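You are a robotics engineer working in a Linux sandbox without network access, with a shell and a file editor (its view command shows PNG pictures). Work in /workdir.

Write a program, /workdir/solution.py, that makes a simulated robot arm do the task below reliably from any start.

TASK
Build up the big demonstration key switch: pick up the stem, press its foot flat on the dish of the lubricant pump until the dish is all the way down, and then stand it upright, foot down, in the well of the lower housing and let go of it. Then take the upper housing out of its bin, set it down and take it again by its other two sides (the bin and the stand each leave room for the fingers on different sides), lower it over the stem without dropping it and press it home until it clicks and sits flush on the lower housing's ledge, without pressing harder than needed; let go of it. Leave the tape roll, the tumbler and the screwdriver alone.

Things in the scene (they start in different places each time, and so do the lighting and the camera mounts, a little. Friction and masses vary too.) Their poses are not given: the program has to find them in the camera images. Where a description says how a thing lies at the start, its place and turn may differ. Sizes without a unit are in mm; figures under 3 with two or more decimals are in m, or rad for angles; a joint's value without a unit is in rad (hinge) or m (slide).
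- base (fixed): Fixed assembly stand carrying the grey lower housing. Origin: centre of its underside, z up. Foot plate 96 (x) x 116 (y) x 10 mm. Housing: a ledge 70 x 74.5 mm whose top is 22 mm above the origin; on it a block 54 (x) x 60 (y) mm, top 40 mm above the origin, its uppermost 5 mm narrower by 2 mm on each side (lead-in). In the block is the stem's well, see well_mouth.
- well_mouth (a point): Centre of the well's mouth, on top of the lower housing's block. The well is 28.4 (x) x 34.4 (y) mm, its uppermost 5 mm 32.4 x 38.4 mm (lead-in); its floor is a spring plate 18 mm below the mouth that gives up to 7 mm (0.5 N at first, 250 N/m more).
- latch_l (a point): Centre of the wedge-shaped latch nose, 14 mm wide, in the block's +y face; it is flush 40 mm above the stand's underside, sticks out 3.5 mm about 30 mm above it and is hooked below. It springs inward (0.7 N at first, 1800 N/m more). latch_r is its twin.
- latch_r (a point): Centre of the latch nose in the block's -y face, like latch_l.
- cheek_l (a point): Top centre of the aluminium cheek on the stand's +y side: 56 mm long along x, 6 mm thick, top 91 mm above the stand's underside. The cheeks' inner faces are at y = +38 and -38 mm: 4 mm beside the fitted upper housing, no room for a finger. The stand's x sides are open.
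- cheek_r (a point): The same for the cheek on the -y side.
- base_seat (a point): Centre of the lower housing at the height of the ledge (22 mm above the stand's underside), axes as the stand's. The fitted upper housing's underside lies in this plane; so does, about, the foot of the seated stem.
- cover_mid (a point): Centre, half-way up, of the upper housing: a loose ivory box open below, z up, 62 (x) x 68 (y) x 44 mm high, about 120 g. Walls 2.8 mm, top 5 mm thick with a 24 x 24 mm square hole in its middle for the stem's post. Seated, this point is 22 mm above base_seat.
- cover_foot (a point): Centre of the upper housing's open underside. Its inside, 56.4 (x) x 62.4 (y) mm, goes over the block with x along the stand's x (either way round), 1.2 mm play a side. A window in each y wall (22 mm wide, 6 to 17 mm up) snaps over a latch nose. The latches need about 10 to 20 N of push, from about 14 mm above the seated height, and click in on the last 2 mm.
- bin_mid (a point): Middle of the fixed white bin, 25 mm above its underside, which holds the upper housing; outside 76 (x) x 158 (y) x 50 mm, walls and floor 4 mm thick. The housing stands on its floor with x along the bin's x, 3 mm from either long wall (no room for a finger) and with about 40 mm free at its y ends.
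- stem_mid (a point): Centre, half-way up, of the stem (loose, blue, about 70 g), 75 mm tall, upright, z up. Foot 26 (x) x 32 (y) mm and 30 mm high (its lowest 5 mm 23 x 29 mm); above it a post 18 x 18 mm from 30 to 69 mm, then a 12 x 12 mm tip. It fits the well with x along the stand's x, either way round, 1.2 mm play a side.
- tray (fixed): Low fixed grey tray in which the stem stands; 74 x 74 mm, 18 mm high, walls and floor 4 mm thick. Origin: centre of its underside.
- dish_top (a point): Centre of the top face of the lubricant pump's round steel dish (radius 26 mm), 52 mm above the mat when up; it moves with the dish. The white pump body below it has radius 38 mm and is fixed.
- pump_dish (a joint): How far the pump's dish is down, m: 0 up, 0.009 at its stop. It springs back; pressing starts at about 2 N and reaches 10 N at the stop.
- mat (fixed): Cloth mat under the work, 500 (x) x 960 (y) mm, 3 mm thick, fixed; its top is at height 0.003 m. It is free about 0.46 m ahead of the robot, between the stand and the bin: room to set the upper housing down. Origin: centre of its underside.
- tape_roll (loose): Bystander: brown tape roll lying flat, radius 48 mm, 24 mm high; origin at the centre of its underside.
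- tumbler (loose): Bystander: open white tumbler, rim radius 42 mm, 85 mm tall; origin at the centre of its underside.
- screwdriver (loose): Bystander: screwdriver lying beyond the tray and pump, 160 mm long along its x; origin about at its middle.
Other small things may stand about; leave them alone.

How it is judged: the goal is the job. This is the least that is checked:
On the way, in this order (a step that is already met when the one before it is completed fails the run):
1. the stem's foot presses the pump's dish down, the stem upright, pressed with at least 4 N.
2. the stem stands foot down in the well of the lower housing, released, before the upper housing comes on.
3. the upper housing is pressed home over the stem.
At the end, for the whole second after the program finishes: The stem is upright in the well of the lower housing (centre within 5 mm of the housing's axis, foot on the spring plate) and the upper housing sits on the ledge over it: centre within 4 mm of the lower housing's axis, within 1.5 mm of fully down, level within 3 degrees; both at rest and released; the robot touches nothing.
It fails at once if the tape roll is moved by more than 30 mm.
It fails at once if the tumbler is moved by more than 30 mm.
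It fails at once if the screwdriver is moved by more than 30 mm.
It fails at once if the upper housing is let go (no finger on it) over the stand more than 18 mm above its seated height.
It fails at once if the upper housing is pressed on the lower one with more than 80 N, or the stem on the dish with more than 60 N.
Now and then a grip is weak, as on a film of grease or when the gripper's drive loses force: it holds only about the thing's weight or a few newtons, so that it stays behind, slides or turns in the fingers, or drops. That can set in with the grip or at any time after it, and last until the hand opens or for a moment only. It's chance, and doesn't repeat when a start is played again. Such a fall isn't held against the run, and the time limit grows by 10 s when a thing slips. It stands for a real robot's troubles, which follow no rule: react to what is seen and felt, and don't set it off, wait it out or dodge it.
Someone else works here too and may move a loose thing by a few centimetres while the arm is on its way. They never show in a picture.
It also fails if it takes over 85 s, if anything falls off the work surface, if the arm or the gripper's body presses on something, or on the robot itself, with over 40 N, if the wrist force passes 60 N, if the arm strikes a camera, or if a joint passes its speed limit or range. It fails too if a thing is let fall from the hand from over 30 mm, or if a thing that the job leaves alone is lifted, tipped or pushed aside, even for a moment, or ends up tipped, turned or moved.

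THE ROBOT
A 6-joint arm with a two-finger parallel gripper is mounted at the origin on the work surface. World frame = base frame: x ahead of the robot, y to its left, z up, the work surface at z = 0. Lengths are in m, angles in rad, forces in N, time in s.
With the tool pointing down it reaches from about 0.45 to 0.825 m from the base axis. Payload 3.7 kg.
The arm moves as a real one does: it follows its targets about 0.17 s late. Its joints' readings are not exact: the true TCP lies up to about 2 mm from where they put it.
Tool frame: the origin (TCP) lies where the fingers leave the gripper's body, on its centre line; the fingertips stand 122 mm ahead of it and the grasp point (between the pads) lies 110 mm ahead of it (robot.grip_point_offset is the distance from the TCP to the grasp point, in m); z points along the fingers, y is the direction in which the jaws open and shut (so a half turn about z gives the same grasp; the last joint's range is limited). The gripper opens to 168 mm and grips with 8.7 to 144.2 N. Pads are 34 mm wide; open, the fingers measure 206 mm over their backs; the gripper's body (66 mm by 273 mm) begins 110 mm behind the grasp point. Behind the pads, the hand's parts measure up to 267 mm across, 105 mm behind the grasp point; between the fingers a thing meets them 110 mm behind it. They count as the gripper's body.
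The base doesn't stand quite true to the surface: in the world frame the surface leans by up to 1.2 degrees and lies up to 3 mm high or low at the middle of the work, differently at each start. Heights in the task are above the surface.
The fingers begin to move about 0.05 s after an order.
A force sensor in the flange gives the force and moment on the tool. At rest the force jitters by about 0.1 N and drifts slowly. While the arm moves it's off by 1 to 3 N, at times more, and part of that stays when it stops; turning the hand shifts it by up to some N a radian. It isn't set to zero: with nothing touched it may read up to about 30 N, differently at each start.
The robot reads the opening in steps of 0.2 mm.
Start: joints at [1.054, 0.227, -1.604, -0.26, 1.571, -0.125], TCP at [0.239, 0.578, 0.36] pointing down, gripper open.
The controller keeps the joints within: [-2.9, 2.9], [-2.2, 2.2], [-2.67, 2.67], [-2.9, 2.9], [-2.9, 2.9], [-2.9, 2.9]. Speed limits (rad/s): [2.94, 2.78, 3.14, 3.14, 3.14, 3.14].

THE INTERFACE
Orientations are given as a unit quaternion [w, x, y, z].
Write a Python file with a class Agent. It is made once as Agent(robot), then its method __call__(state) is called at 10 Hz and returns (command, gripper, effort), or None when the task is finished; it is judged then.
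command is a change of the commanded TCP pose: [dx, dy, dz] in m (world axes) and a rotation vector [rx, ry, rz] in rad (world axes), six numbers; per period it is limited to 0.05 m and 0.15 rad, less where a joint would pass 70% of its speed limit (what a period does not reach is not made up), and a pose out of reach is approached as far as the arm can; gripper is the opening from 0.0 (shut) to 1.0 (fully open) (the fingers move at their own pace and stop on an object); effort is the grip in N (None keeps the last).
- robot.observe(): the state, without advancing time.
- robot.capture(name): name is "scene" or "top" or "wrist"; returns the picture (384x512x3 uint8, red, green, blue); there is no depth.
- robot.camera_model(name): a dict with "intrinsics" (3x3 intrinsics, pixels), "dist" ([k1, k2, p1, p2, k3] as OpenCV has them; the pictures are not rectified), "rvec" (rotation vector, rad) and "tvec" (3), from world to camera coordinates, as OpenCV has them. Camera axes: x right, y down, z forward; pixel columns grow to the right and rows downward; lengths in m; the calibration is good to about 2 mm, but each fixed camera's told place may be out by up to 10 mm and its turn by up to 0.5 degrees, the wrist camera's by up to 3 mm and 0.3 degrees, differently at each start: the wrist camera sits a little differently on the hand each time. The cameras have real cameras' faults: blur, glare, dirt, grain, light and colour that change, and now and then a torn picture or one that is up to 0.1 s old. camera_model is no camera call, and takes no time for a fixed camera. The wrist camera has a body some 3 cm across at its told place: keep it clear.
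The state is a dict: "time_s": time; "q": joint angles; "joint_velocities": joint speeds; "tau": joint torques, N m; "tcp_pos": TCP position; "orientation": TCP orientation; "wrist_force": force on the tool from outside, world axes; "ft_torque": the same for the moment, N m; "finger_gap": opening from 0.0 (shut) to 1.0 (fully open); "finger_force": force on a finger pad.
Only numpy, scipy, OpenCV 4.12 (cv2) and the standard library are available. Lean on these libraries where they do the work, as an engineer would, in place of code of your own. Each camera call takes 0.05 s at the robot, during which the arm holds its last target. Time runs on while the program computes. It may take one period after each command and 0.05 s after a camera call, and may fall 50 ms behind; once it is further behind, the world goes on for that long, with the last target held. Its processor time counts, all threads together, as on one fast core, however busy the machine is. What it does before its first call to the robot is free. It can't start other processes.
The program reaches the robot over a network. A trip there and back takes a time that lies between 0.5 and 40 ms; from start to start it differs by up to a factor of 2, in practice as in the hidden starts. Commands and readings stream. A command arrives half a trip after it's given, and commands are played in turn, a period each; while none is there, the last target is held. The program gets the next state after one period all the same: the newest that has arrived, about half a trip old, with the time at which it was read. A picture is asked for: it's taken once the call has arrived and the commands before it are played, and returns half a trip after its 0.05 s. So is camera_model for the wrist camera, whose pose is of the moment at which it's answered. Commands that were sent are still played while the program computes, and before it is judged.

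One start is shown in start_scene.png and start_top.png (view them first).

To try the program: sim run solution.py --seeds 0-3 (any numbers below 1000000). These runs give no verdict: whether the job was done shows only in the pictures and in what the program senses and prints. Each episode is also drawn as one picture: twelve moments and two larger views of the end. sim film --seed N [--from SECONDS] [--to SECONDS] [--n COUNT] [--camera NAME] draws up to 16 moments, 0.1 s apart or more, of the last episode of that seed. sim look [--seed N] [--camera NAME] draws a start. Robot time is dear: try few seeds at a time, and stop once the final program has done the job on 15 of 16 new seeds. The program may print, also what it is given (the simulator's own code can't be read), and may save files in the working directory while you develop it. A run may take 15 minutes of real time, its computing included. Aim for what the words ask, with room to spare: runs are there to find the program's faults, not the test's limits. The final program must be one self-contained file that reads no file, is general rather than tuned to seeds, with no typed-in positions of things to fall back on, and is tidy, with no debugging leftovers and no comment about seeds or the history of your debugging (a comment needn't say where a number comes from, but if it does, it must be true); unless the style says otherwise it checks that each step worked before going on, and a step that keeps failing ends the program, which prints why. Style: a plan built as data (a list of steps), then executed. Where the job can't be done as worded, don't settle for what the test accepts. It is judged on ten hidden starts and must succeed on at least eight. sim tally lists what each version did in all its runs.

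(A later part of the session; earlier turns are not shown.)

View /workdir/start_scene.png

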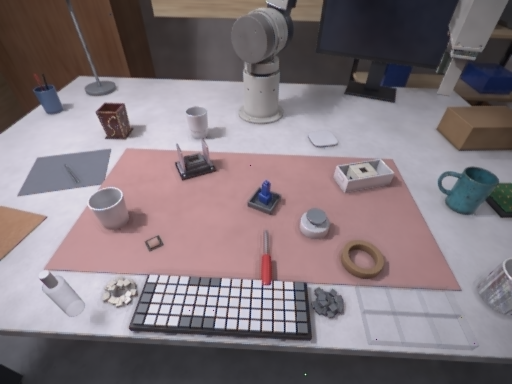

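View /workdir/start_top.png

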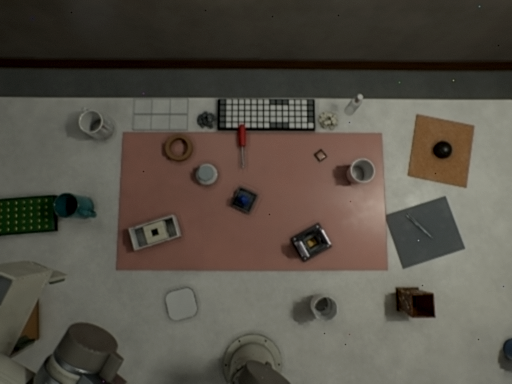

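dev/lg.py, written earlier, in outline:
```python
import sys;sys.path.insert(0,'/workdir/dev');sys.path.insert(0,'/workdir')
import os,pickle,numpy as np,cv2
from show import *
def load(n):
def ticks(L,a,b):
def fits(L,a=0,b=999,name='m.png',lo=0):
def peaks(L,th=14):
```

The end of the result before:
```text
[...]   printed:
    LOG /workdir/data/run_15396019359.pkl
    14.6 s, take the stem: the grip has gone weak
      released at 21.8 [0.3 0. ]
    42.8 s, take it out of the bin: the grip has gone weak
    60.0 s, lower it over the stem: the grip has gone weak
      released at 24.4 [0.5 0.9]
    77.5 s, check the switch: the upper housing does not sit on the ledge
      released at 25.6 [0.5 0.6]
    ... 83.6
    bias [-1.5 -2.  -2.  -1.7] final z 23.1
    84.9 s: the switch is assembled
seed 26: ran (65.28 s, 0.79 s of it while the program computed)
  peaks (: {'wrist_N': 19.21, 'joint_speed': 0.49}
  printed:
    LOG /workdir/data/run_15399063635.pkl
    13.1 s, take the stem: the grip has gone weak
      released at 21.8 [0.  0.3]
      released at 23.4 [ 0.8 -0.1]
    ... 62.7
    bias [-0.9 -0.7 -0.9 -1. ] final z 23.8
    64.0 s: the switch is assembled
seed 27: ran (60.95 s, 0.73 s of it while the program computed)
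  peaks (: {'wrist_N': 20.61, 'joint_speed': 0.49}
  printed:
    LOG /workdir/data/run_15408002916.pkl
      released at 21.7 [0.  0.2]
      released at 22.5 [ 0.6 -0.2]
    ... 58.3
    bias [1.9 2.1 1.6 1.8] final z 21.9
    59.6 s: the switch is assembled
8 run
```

```bash
cd /workdir; python3 -c "
import sys;sys.path.insert(0,'dev')
from lg import *
L=load('526431');ticks(L,15.2,19.5);fl(L,14,24)
L=load('6019359');print([(round(t,1),n) for t,n in L['steps']]);ticks(L,59.3,61);fl(L,59);ticks(L,74,76.5);fits(L,59)
import glob
for f in sorted(glob.glob('data/run_153*')+glob.glob('data/run_154*')):
  L=load(f[-12:-4]);T=L['ticks'];w=[];held=None
  for i,t in enumerate(T):
    s=t[0]
    if t[3] and t[3][1]==0 and s['finger_force']>0:
      if held is None: held=s['time_s'];lo=None
      if s['finger_force']<.9*t[3][2] and lo is None and s['time_s']>held+.05: lo=1;w.append((round(s['time_s']-held,1),round(T[i+2][0]['finger_force'])))
    else: held=None
  print(f,w)
  for m,pr,ns,sig,p,q in L['fits']:
    if sig[:2]==(3,3) and sig[2]==.3: d=V.Pose(*L['views'][ns[0]].tool.__dict__.values()).rot.T@(p[1]-pr[1]);print('   %.1f q%.2f'%(d[0]*1e3,q),end='')
  print()
"
```

View /workdir/m.png

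```text
15.22 [692.5  -70.53 220.68] [0.56 0.49 4.47] [0. 0. 0.] [ 11.16  -2.8  -13.41] gap 17.9 ff 24.9
15.51 [691.39 -70.53 216.68] [2.18 0.38 9.38] [-0.25  0.45 -0.22] [ 12.84  -1.73 -12.66] gap 17.9 ff 24.9
15.61 [691.4  -70.52 215.48] [ 2.38  0.32 10.12] [0.5  0.42 0.47] [ 12.27  -6.43 -12.69] gap 17.9 ff 24.9
15.71 [691.41 -70.51 214.28] [1.52 0.49 7.81] [ 0.07  0.35 -0.57] [ 12.42  -3.22 -13.08] gap 17.9 ff 24.9
15.81 [691.42 -70.5  213.08] [0.06 0.62 4.58] [-0.66  0.52 -0.24] [ 14.35   2.52 -11.31] gap 17.9 ff 24.9
15.91 [691.43 -70.49 211.88] [-0.55  0.34  3.76] [-0.59 -0.34 -0.49] [ 13.74   0.01 -11.52] gap 17.9 ff 24.9
16.01 [691.43 -70.47 210.68] [-0.64  0.    4.18] [-0.29 -0.04 -0.04] [ 14.13  -1.53 -13.17] gap 17.9 ff 24.9
16.11 [691.44 -70.46 209.48] [-0.64 -0.21  4.39] [-0.76 -0.18  0.19] [ 13.69  -0.63 -12.21] gap 17.9 ff 24.9
16.21 [691.45 -70.45 208.28] [-0.6  -0.3   4.29] [-1.18  0.08  1.37] [ 21.92  14.27 -12.39] gap 17.9 ff 24.9
16.31 [691.46 -70.44 207.08] [-0.44 -0.35  4.34] [-1.33  0.42  2.04] [ 21.97  23.47 -11.87] gap 17.9 ff 24.9
16.41 [691.47 -70.43 205.88] [-0.34 -0.39  4.35] [-1.57  0.02  2.31] [ 11.85  32.75 -11.39] gap 17.9 ff 24.9
16.51 [691.48 -70.42 204.68] [-0.3  -0.42  4.25] [-1.3  -0.31  3.05] [ 12.07  31.09 -11.26] gap 17.9 ff 24.9
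16.61 [691.48 -70.4  203.48] [-0.27 -0.44  4.15] [-1.31 -0.54  2.8 ] [ 11.91  29.22 -12.  ] gap 17.9 ff 24.9
16.71 [691.49 -70.39 202.28] [-0.24 -0.46  4.08] [-1.66 -0.17  3.15] [ 11.85  30.95 -11.11] gap 17.9 ff 24.9
16.81 [691.5  -70.38 201.08] [-0.21 -0.47  4.07] [-1.95  0.32  3.44] [ 18.9   42.52 -11.39] gap 17.9 ff 25.0
16.91 [691.51 -70.37 199.88] [-0.13 -0.49  4.16] [-2.    0.06  4.46] [ 20.05  48.89 -10.83] gap 17.9 ff 25.1
17.01 [691.51 -70.37 200.96] [-0.01 -0.35  2.  ] [-2.03 -0.85  5.82] [ -0.42  51.2  -11.02] gap 17.9 ff 25.0
17.11 [691.51 -70.36 200.56] [ 0.09 -0.21  1.32] [-2.28 -0.56  6.13] [ -8.34  54.77 -11.75] gap 17.9 ff 25.0
17.21 [691.51 -70.36 200.16] [ 0.1  -0.15  1.15] [-1.4  -0.95  6.56] [-17.47  32.89 -12.99] gap 17.9 ff 25.0
17.31 [691.51 -70.36 199.76] [ 0.1  -0.15  1.57] [-2.02 -0.91  6.75] [-14.57  47.66 -11.87] gap 17.9 ff 24.9
17.41 [691.51 -70.35 199.36] [ 0.16 -0.13  2.03] [-2.46 -0.71  6.88] [ -3.01  59.83 -11.53] gap 17.9 ff 24.9
17.51 [691.5  -70.35 198.96] [ 0.18 -0.09  2.26] [-2.44 -0.82  7.01] [-11.48  61.03 -11.68] gap 17.9 ff 24.9
17.61 [691.49 -70.34 198.56] [ 0.18 -0.08  2.3 ] [-2.36 -0.81  7.05] [-12.6   57.64 -11.61] gap 17.9 ff 24.9
17.71 [691.5  -70.34 198.16] [ 0.17 -0.07  2.34] [-2.09 -1.12  7.64] [-11.93  57.04 -10.76] gap 17.9 ff 24.9
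17.81 [691.49 -70.34 197.76] [ 0.16 -0.07  2.4 ] [-2.29 -0.84  7.55] [-12.15  58.87 -11.14] gap 17.9 ff 24.9
17.91 [691.49 -70.33 197.36] [ 0.15 -0.06  2.46] [-2.13 -0.96  8.27] [-11.28  59.58 -11.8 ] gap 17.9 ff 24.9
18.01 [691.49 -70.33 196.96] [ 0.14 -0.06  2.51] [-2.32 -0.66  8.43] [-10.56  60.93 -10.71] gap 17.9 ff 24.9
18.11 [691.48 -70.33 196.68] [ 0.14 -0.05  2.46] [-2.62 -0.53  8.73] [ -9.08  62.82 -10.69] gap 17.9 ff 25.0
18.21 [691.48 -70.33 198.78] [ 0.14 -0.04  0.  ] [-2.8  -0.33  8.83] [ -8.79  64.78 -10.92] gap 17.9 ff 24.9
18.31 [691.48 -70.33 198.78] [ 0.17 -0.04 -0.21] [-4.08 -0.4  11.99] [  3.28 117.06  -9.74] gap 17.9 ff 25.4
18.41 [691.48 -70.33 198.78] [ 0.16 -0.04 -0.19] [-3.64 -0.41 11.32] [ -4.11  97.   -10.52] gap 17.9 ff 24.9
18.51 [691.46 -70.38 205.5 ] [ 0.07  0.05 -6.64] [ 0.16 -0.8   9.08] [-14.24 -15.52 -14.1 ] gap 17.9 ff 24.8
18.61 [691.41 -70.48 217.96] [  0.05   0.16 -18.8 ] [ 1.95 -0.76  8.38] [-18.29 -60.23 -15.59] gap 17.9 ff 24.8
18.71 [691.39 -70.53 224.68] [ -0.44   0.34 -24.3 ] [ 2.75 -0.45  5.95] [  1.96 -72.49 -16.58] gap 17.9 ff 24.8
18.81 [691.39 -70.53 224.68] [ -1.1    0.49 -18.67] [0.22 0.48 1.35] [  9.08 -26.37 -14.63] gap 17.9 ff 24.1
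18.91 [691.39 -70.53 224.68] [-1.05  0.48 -8.81] [-0.77 -0.4  -0.08] [ 13.     2.16 -11.83] gap 17.9 ff 24.8
19.01 [691.39 -70.53 224.68] [-0.1   0.33 -0.59] [ 0.16 -0.36  1.13] [ 11.11  -5.44 -12.52] gap 17.9 ff 24.9
19.11 [691.25 -71.85 221.58] [-0.08  1.73  3.88] [-0.31  0.61 -0.53] [ 13.46  -3.95 -12.11] gap 17.9 ff 24.9
19.48 [691.1  -73.18 218.48] [-0.14  3.15  6.54] [-0.43  0.06 -0.02] [ 12.19  -2.   -12.84] gap 17.9 ff 24.9
stem [8] 15.4 (3, 3, 0.3, 0.3, 0.3, 1) [ 2.21  0.69 -0.01] [697.19 -68.09  66.51] yaw 0.1 q 0.65
stem [9] 19.3 (1.5, 1.5, 3, 3, 3, 1) [0.37 1.6  2.15] [694.66 -67.13  67.63] yaw 0.1 q 0.72
stem [9] 19.3 (1.5, 1.5, 3, 3, 3, 1) [ 0.45 -0.81 -1.7 ] [694.68 -69.64  77.76] yaw 0.2 q 0.61
stem [9] 19.3 (1.5, 1.5, 3, 3, 3, 1) [0.18 0.34 0.  ] [694.44 -68.45  72.47] yaw 0.1 q 0.73
stem [9] 19.3 (1.5, 1.5, 3, 3, 3, 1) [0.14 0.97 2.21] [694.47 -67.71  60.68] yaw -0.0 q 0.27
stem [9] 19.3 (1.5, 1.5, 3, 3, 3, 1) [-0.05  0.01 -0.02] [694.34 -68.59  51.44] yaw -0.0 q 0.05
stem [9] 19.3 (1.5, 1.5, 3, 3, 3, 1) [ 1.09 -0.24 -0.29] [695.54 -68.78  43.19] yaw -0.0 q 0.22
stem [9] 19.3 (1.5, 1.5, 3, 3, 3, 1) [ 1.19 -0.23 -0.16] [695.7  -68.68  33.31] yaw -0.0 q 0.26
stem [10] 23.7 (8, 8, 1, 0.3, 0.3, 10) [ 0.26  0.32 -0.01] [693.97 -72.01  53.23] yaw 0.6 q 1.00
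[(0.0, 'survey the table'), (0.5, 'measure the stand'), (4.3, 'measure the pump'), (6.9, 'find the stem'), (10.7, 'take the stem'), (15.2, 'find the stem'), (16.9, 'take the stem'), (21.6, 'press the dish'), (26.8, 'stand the stem in the well'), (34.9, 'check the stem'), (36.1, 'find the upper housing in the bin'), (39.3, 'take it out of the bin'), (43.4, 'find the upper housing in the bin'), (45.1, 'take it out of the bin'), (49.2, 'set it down'), (53.6, 'find it again'), (56.4, 'take it by its other sides'), (59.9, 'lower it over the stem'), (60.6, 'find it again'), (62.3, 'take it by its other sides'), (65.8, 'lower it over the stem'), (74.6, 'press it home'), (76.2, 'check the switch'), (77.5, 'find it again'), (78.8, 'take it by its other sides'), (82.6, 'lower it over the stem'), (82.6, 'press it home'), (83.6, 'check the switch')]
59.32 [472.08  -8.02 144.34] [-0.3   0.11  0.33] [ 0.57 -0.18  0.23] [ 31.56  -3.49 -15.87] gap 86.1 ff 0.0
59.42 [472.08  -8.02 144.34] [-0.12  0.01  0.54] [0. 0. 0.] [ 31.93  -1.25 -16.  ] gap 86.1 ff 0.0
59.52 [472.08  -8.02 144.34] [-0.04 -0.04  0.67] [ 0.01 -0.2  -0.22] [ 32.42  -1.71 -16.41] gap 85.5 ff 0.0
59.62 [472.08  -8.02 144.34] [-0.02 -0.07  0.71] [-0.04 -0.17 -0.36] [ 32.    -1.41 -16.19] gap 73.9 ff 0.0
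59.72 [472.08  -8.02 144.34] [-0.07 -0.06  0.67] [-0.54 -0.09  0.83] [ 34.88   7.98 -16.27] gap 61.8 ff 50.0
59.82 [472.08  -8.02 144.34] [-0.07 -0.07  0.68] [-0.28 -0.16  0.75] [ 36.36   6.42 -16.63] gap 61.8 ff 50.0
59.92 [472.12  -8.   147.34] [-0.15 -0.1  -2.36] [-0.68 -0.4   0.59] [ 31.59  20.18 -16.65] gap 61.9 ff 6.7
60.02 [472.12  -8.   147.34] [-0.16 -0.1  -2.36] [ 0.07 -0.19 -0.43] [ 34.66  -0.57 -16.46] gap 61.9 ff 2.4
60.12 [472.12  -8.   147.34] [-0.47 -0.04 -1.95] [ 0.07 -0.16 -0.61] [ 31.38  -7.22 -16.32] gap 61.9 ff 2.3
60.22 [472.12  -8.   147.34] [-0.55 -0.03 -0.33] [-0.7   0.06  0.59] [ 32.17  10.52 -16.32] gap 61.9 ff 2.3
60.32 [472.12  -8.   147.34] [-0.48 -0.05  0.5 ] [-0.95 -0.35 -0.29] [ 31.69   9.11 -16.58] gap 61.9 ff 2.3
60.42 [472.12  -8.   147.34] [-0.38 -0.06  0.54] [-0.6  -0.3  -0.36] [ 32.43  -1.23 -16.93] gap 62.5 ff 0.0
60.52 [472.12  -8.   147.34] [-0.19 -0.1   0.67] [-0.66 -0.36 -0.46] [ 32.43  -1.67 -16.5 ] gap 73.5 ff 0.0
60.62 [472.12  -8.   153.59] [-0.13 -0.11 -5.54] [-0.72 -0.16 -0.31] [ 32.08  -0.12 -15.99] gap 77.4 ff 0.0
60.72 [472.12  -8.   167.33] [ -0.13  -0.11 -19.31] [-0.39 -0.23  0.24] [ 31.3   -5.56 -16.02] gap 78.5 ff 0.0
60.82 [472.12  -8.   181.08] [ -0.97   0.04 -32.64] [-0.24  0.52 -1.74] [ 31.9   -1.58 -16.3 ] gap 84.9 ff 0.0
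60.92 [472.12  -8.   187.32] [ -1.48   0.14 -32.59] [-1.45 -1.48 -1.98] [ 32.8    0.51 -16.87] gap 85.9 ff 0.0
upper [21] 62.3 (8, 8, 2, 0.4, 0.4, 10) [-0.63 -0.02  0.11] [467.37  -9.24   5.33] yaw 0.1 q 1.00
upper [21] 62.3 (8, 8, 2, 0.4, 0.4, 10) [-0.26  0.54 -0.09] [467.46  -9.48   5.13] yaw 83.4 q 0.39
upper [21] 62.3 (3, 3, 2, 0.4, 0.4, 5) [0.16 0.03 0.44] [467.53  -9.2    5.77] yaw 0.2 q 0.60
upper [21] 62.3 (3, 3, 2, 0.4, 0.4, 5) [ 0.09 -0.37  0.24] [467.74  -9.15   5.57] yaw 83.5 q 0.22
upper [21, 22] 63.6 (5, 5, 3, 0.4, 0.4, 10) [-0.64 -0.36  1.22] [467.35  -9.24   6.45] yaw 0.4 q 0.97
upper [22] 63.6 (5, 5, 0.1, 0.1, 0.1, 5) [-0.05 -0.02 -0.  ] [467.31  -9.26   6.45] yaw 0.8 q 0.93
upper [23] 68.7 (3, 3, 0.3, 0.3, 0.3, 1) [ 0.17 -0.08 -0.01] [450.08 321.33 112.32] yaw -7.4 q 0.85
upper [24] 77.5 (0.7, 0.7, 4, 0.4, 0.4, 2) [-0.03  0.05  1.71] [448.38 321.8   26.66] yaw -7.9 q 0.76
upper [24] 77.5 (0.7, 0.7, 4, 0.4, 0.4, 2) [ 0.08  0.37 -3.23] [448.55 322.12  28.72] yaw -7.8 q 0.72
upper [24] 77.5 (0.7, 0.7, 4, 0.4, 0.4, 2) [ 0.6  -0.43  0.73] [449.1  321.35  38.67] yaw -7.9 q 0.82
upper [25] 78.8 (8, 8, 2, 0.4, 0.4, 10) [-2.02  1.11 -2.26] [447.29 324.42  91.66] yaw -7.6 q 0.54
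upper [25] 78.8 (8, 8, 2, 0.4, 0.4, 10) [-1.34 -3.63  0.16] [452.59 321.23  94.03] yaw 82.4 q 0.52
upper [25] 78.8 (8, 8, 2, 0.4, 0.4, 10) [ 1.06  1.15 -1.4 ] [450.3  324.24  53.49] yaw -7.3 q 0.41
upper [25] 78.8 (8, 8, 2, 0.4, 0.4, 10) [-2.29  1.04  0.63] [447.79 321.14  55.57] yaw 82.2 q 0.72
upper [25] 78.8 (8, 8, 2, 0.4, 0.4, 10) [-0.87 -1.54 -1.79] [448.   321.93  36.14] yaw -7.5 q 0.97
upper [25] 78.8 (8, 8, 2, 0.4, 0.4, 10) [ 0.78 -2.65 -0.5 ] [451.82 323.76  37.36] yaw 82.3 q 0.61
upper [25] 78.8 (8, 8, 2, 0.4, 0.4, 10) [-0.93 -1.34  0.37] [447.98 322.22  25.3 ] yaw -7.5 q 0.98
upper [25] 78.8 (8, 8, 2, 0.4, 0.4, 10) [ 1.61  0.88 -2.77] [448.39 325.11  22.14] yaw 82.5 q 0.64
upper [25] 78.8 (3, 3, 2, 0.4, 0.4, 5) [-0.01  0.04  0.44] [447.98 322.26  25.73] yaw -7.5 q 0.52
upper [25] 78.8 (3, 3, 2, 0.4, 0.4, 5) [ 2.63 -0.02 -2.76] [448.3  324.8   22.52] yaw 82.4 q 0.30
upper [25, 26] 80.4 (5, 5, 3, 0.4, 0.4, 10) [-2.09  1.67 -1.34] [446.92 324.36  92.61] yaw -7.8 q 0.52
upper [25, 26] 80.4 (5, 5, 3, 0.4, 0.4, 10) [1.91 2.66 1.06] [450.92 324.91  55.94] yaw -7.2 q 0.39
upper [25, 26] 80.4 (5, 5, 3, 0.4, 0.4, 10) [-0.29 -0.39 -9.31] [448.15 322.12  28.63] yaw -7.4 q 0.81
upper [25, 26] 80.4 (5, 5, 3, 0.4, 0.4, 10) [-0.51 -0.45  1.04] [448.03 322.2   25.98] yaw -7.5 q 0.81
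upper [26] 80.4 (5, 5, 0.1, 0.1, 0.1, 5) [0.58 0.52 0.  ] [448.79 322.56  28.62] yaw -8.6 q 0.64
upper [27] 84.9 (0.7, 0.7, 4, 0.4, 0.4, 2) [0.07 0.11 1.09] [448.48 321.85  26.04] yaw -7.9 q 0.73
upper [27] 84.9 (0.7, 0.7, 4, 0.4, 0.4, 2) [ 0.19  0.36 -3.41] [448.66 322.1   28.53] yaw -7.9 q 0.73
upper [27] 84.9 (0.7, 0.7, 4, 0.4, 0.4, 2) [ 0.7  -0.43  0.55] [449.19 321.33  38.5 ] yaw -7.9 q 0.74
74.01 [452.15 322.85 170.26] [ 0.2  -0.16  2.66] [2.51 0.81 2.09] [ 31.66 -77.42 -15.9 ] gap 61.8 ff 50.0
74.11 [452.14 322.85 169.66] [-0.02 -0.26  2.31] [0.71 0.85 4.7 ] [ 61.66 -23.14 -15.88] gap 61.8 ff 50.0
74.21 [452.13 322.84 169.06] [-0.06 -0.28  2.26] [0.46 1.17 4.62] [ 66.93 -12.99 -16.14] gap 61.8 ff 50.0
74.31 [452.13 322.84 168.46] [-0.08 -0.26  2.27] [0.76 1.14 4.51] [ 65.6  -13.45 -15.98] gap 61.8 ff 50.0
74.41 [452.12 322.83 167.86] [-0.13 -0.13  2.29] [1.18 0.87 4.74] [ 51.66 -20.28 -15.5 ] gap 61.8 ff 50.0
74.51 [452.11 322.83 167.46] [-0.15  0.01  2.1 ] [0.76 0.27 4.64] [ 35.64 -30.2  -15.4 ] gap 61.8 ff 50.0
74.61 [452.11 322.83 167.26] [-0.15  0.11  1.73] [ 1.29 -0.13  4.64] [ 26.08 -40.22 -15.56] gap 61.8 ff 50.0
74.71 [452.11 322.82 167.06] [-0.15  0.15  1.37] [1.14 0.04 4.88] [ 21.95 -45.19 -15.06] gap 61.8 ff 50.0
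74.81 [452.11 322.82 166.86] [-0.15  0.15  1.17] [1.5  0.05 4.48] [ 22.36 -50.11 -14.91] gap 61.8 ff 50.0
74.91 [452.1  322.82 166.66] [-0.15  0.16  1.13] [ 1.51 -0.41  4.53] [ 22.55 -47.49 -15.41] gap 61.8 ff 50.0
75.01 [452.14 322.82 166.46] [-0.19  0.16  1.12] [ 3.91  1.48 -1.65] [  71.33 -112.82  -16.56] gap 61.8 ff 50.0
75.11 [452.26 322.82 166.26] [-0.47 -0.44  0.38] [ 8.38  0.   -3.26] [  23.05 -228.39  -13.38] gap 61.8 ff 50.0
75.21 [452.33 322.82 166.06] [-0.53 -0.44  0.38] [ 5.24 -1.27 -1.64] [ -12.72 -138.46  -21.08] gap 61.8 ff 50.0
75.31 [452.36 322.82 165.86] [-0.54 -0.41  0.46] [ 3.64 -1.15  0.07] [ -4.1  -87.01 -21.16] gap 61.8 ff 50.0
75.41 [452.4  322.81 165.66] [-0.56 -0.3   0.49] [ 4.35 -1.24  0.98] [ -10.49 -107.59  -21.45] gap 61.8 ff 50.0
75.51 [452.42 322.81 165.46] [-0.52 -0.15  0.5 ] [ 3.07 -1.87  1.8 ] [-29.89 -73.97 -20.15] gap 61.8 ff 50.0
75.61 [452.42 322.81 165.26] [-0.37  0.25  0.67] [-0.05 -1.56  5.08] [-33.89  24.24 -14.16] gap 61.8 ff 50.0
75.71 [452.42 322.81 165.06] [-0.14  0.49  0.86] [-1.81 -1.93  7.49] [-50.86  81.07 -19.84] gap 61.8 ff 50.0
75.81 [452.42 322.81 165.89] [0.04 0.6  0.  ] [-3.09 -2.29 10.3 ] [-73.64 126.46 -21.59] gap 61.8 ff 50.0
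75.91 [452.42 322.81 165.89] [ 0.15  0.66 -0.02] [-4.49 -2.65 12.83] [-94.11 168.75 -23.54] gap 61.8 ff 50.0
76.01 [452.42 322.81 165.89] [ 0.14  0.7  -0.05] [1.12 0.04 0.76] [ 35.31  -9.96 -16.3 ] gap 62.3 ff 0.0
76.11 [452.42 322.81 165.89] [-0.02  0.76 -0.18] [-0.08  0.09  0.34] [ 31.29  -0.33 -15.67] gap 73.3 ff 0.0
76.21 [452.33 322.86 171.08] [-0.06  0.64 -5.54] [-0.26 -0.17  0.88] [ 31.32  -0.26 -16.24] gap 77.2 ff 0.0
76.31 [452.1  322.98 184.05] [  0.21   0.54 -18.39] [-0.    0.12  0.52] [ 31.85  -2.4  -16.08] gap 77.8 ff 0.0
76.41 [451.81 323.14 200.91] [  0.26   0.16 -34.  ] [-0.21  0.13 -0.44] [ 31.38  -2.11 -15.61] gap 77.8 ff 0.0
data/run_15345548293.pkl [(0.2, 2)]
   -0.4 q1.00   -0.1 q0.94   -0.1 q0.92   -0.2 q0.96
data/run_15345607042.pkl []
   0.4 q0.78   0.6 q0.82   -2.4 q0.63   -0.1 q0.83
data/run_15345632751.pkl []
   0.0 q0.66   -0.6 q0.83   -1.6 q0.62   -0.1 q0.81
data/run_15345664603.pkl []
   -0.6 q0.90   -0.2 q0.90   0.3 q0.92   -0.3 q0.89
data/run_15395526431.pkl [(0.3, 25), (0.2, 2)]
   -0.7 q0.65   -0.7 q0.69   0.1 q0.99   0.3 q0.74   -0.2 q0.95
data/run_15396019359.pkl [(0.3, 10), (0.2, 14), (0.2, 2)]
   -0.7 q0.43   -0.8 q0.97   0.4 q0.63   -0.1 q0.85
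data/run_15399063635.pkl [(0.3, 7)]
   0.6 q0.44   0.5 q0.96   0.4 q0.87   0.4 q0.97
data/run_15408002916.pkl []
   -0.4 q0.91   -0.1 q0.93   -1.0 q0.68   0.1 q0.82
```

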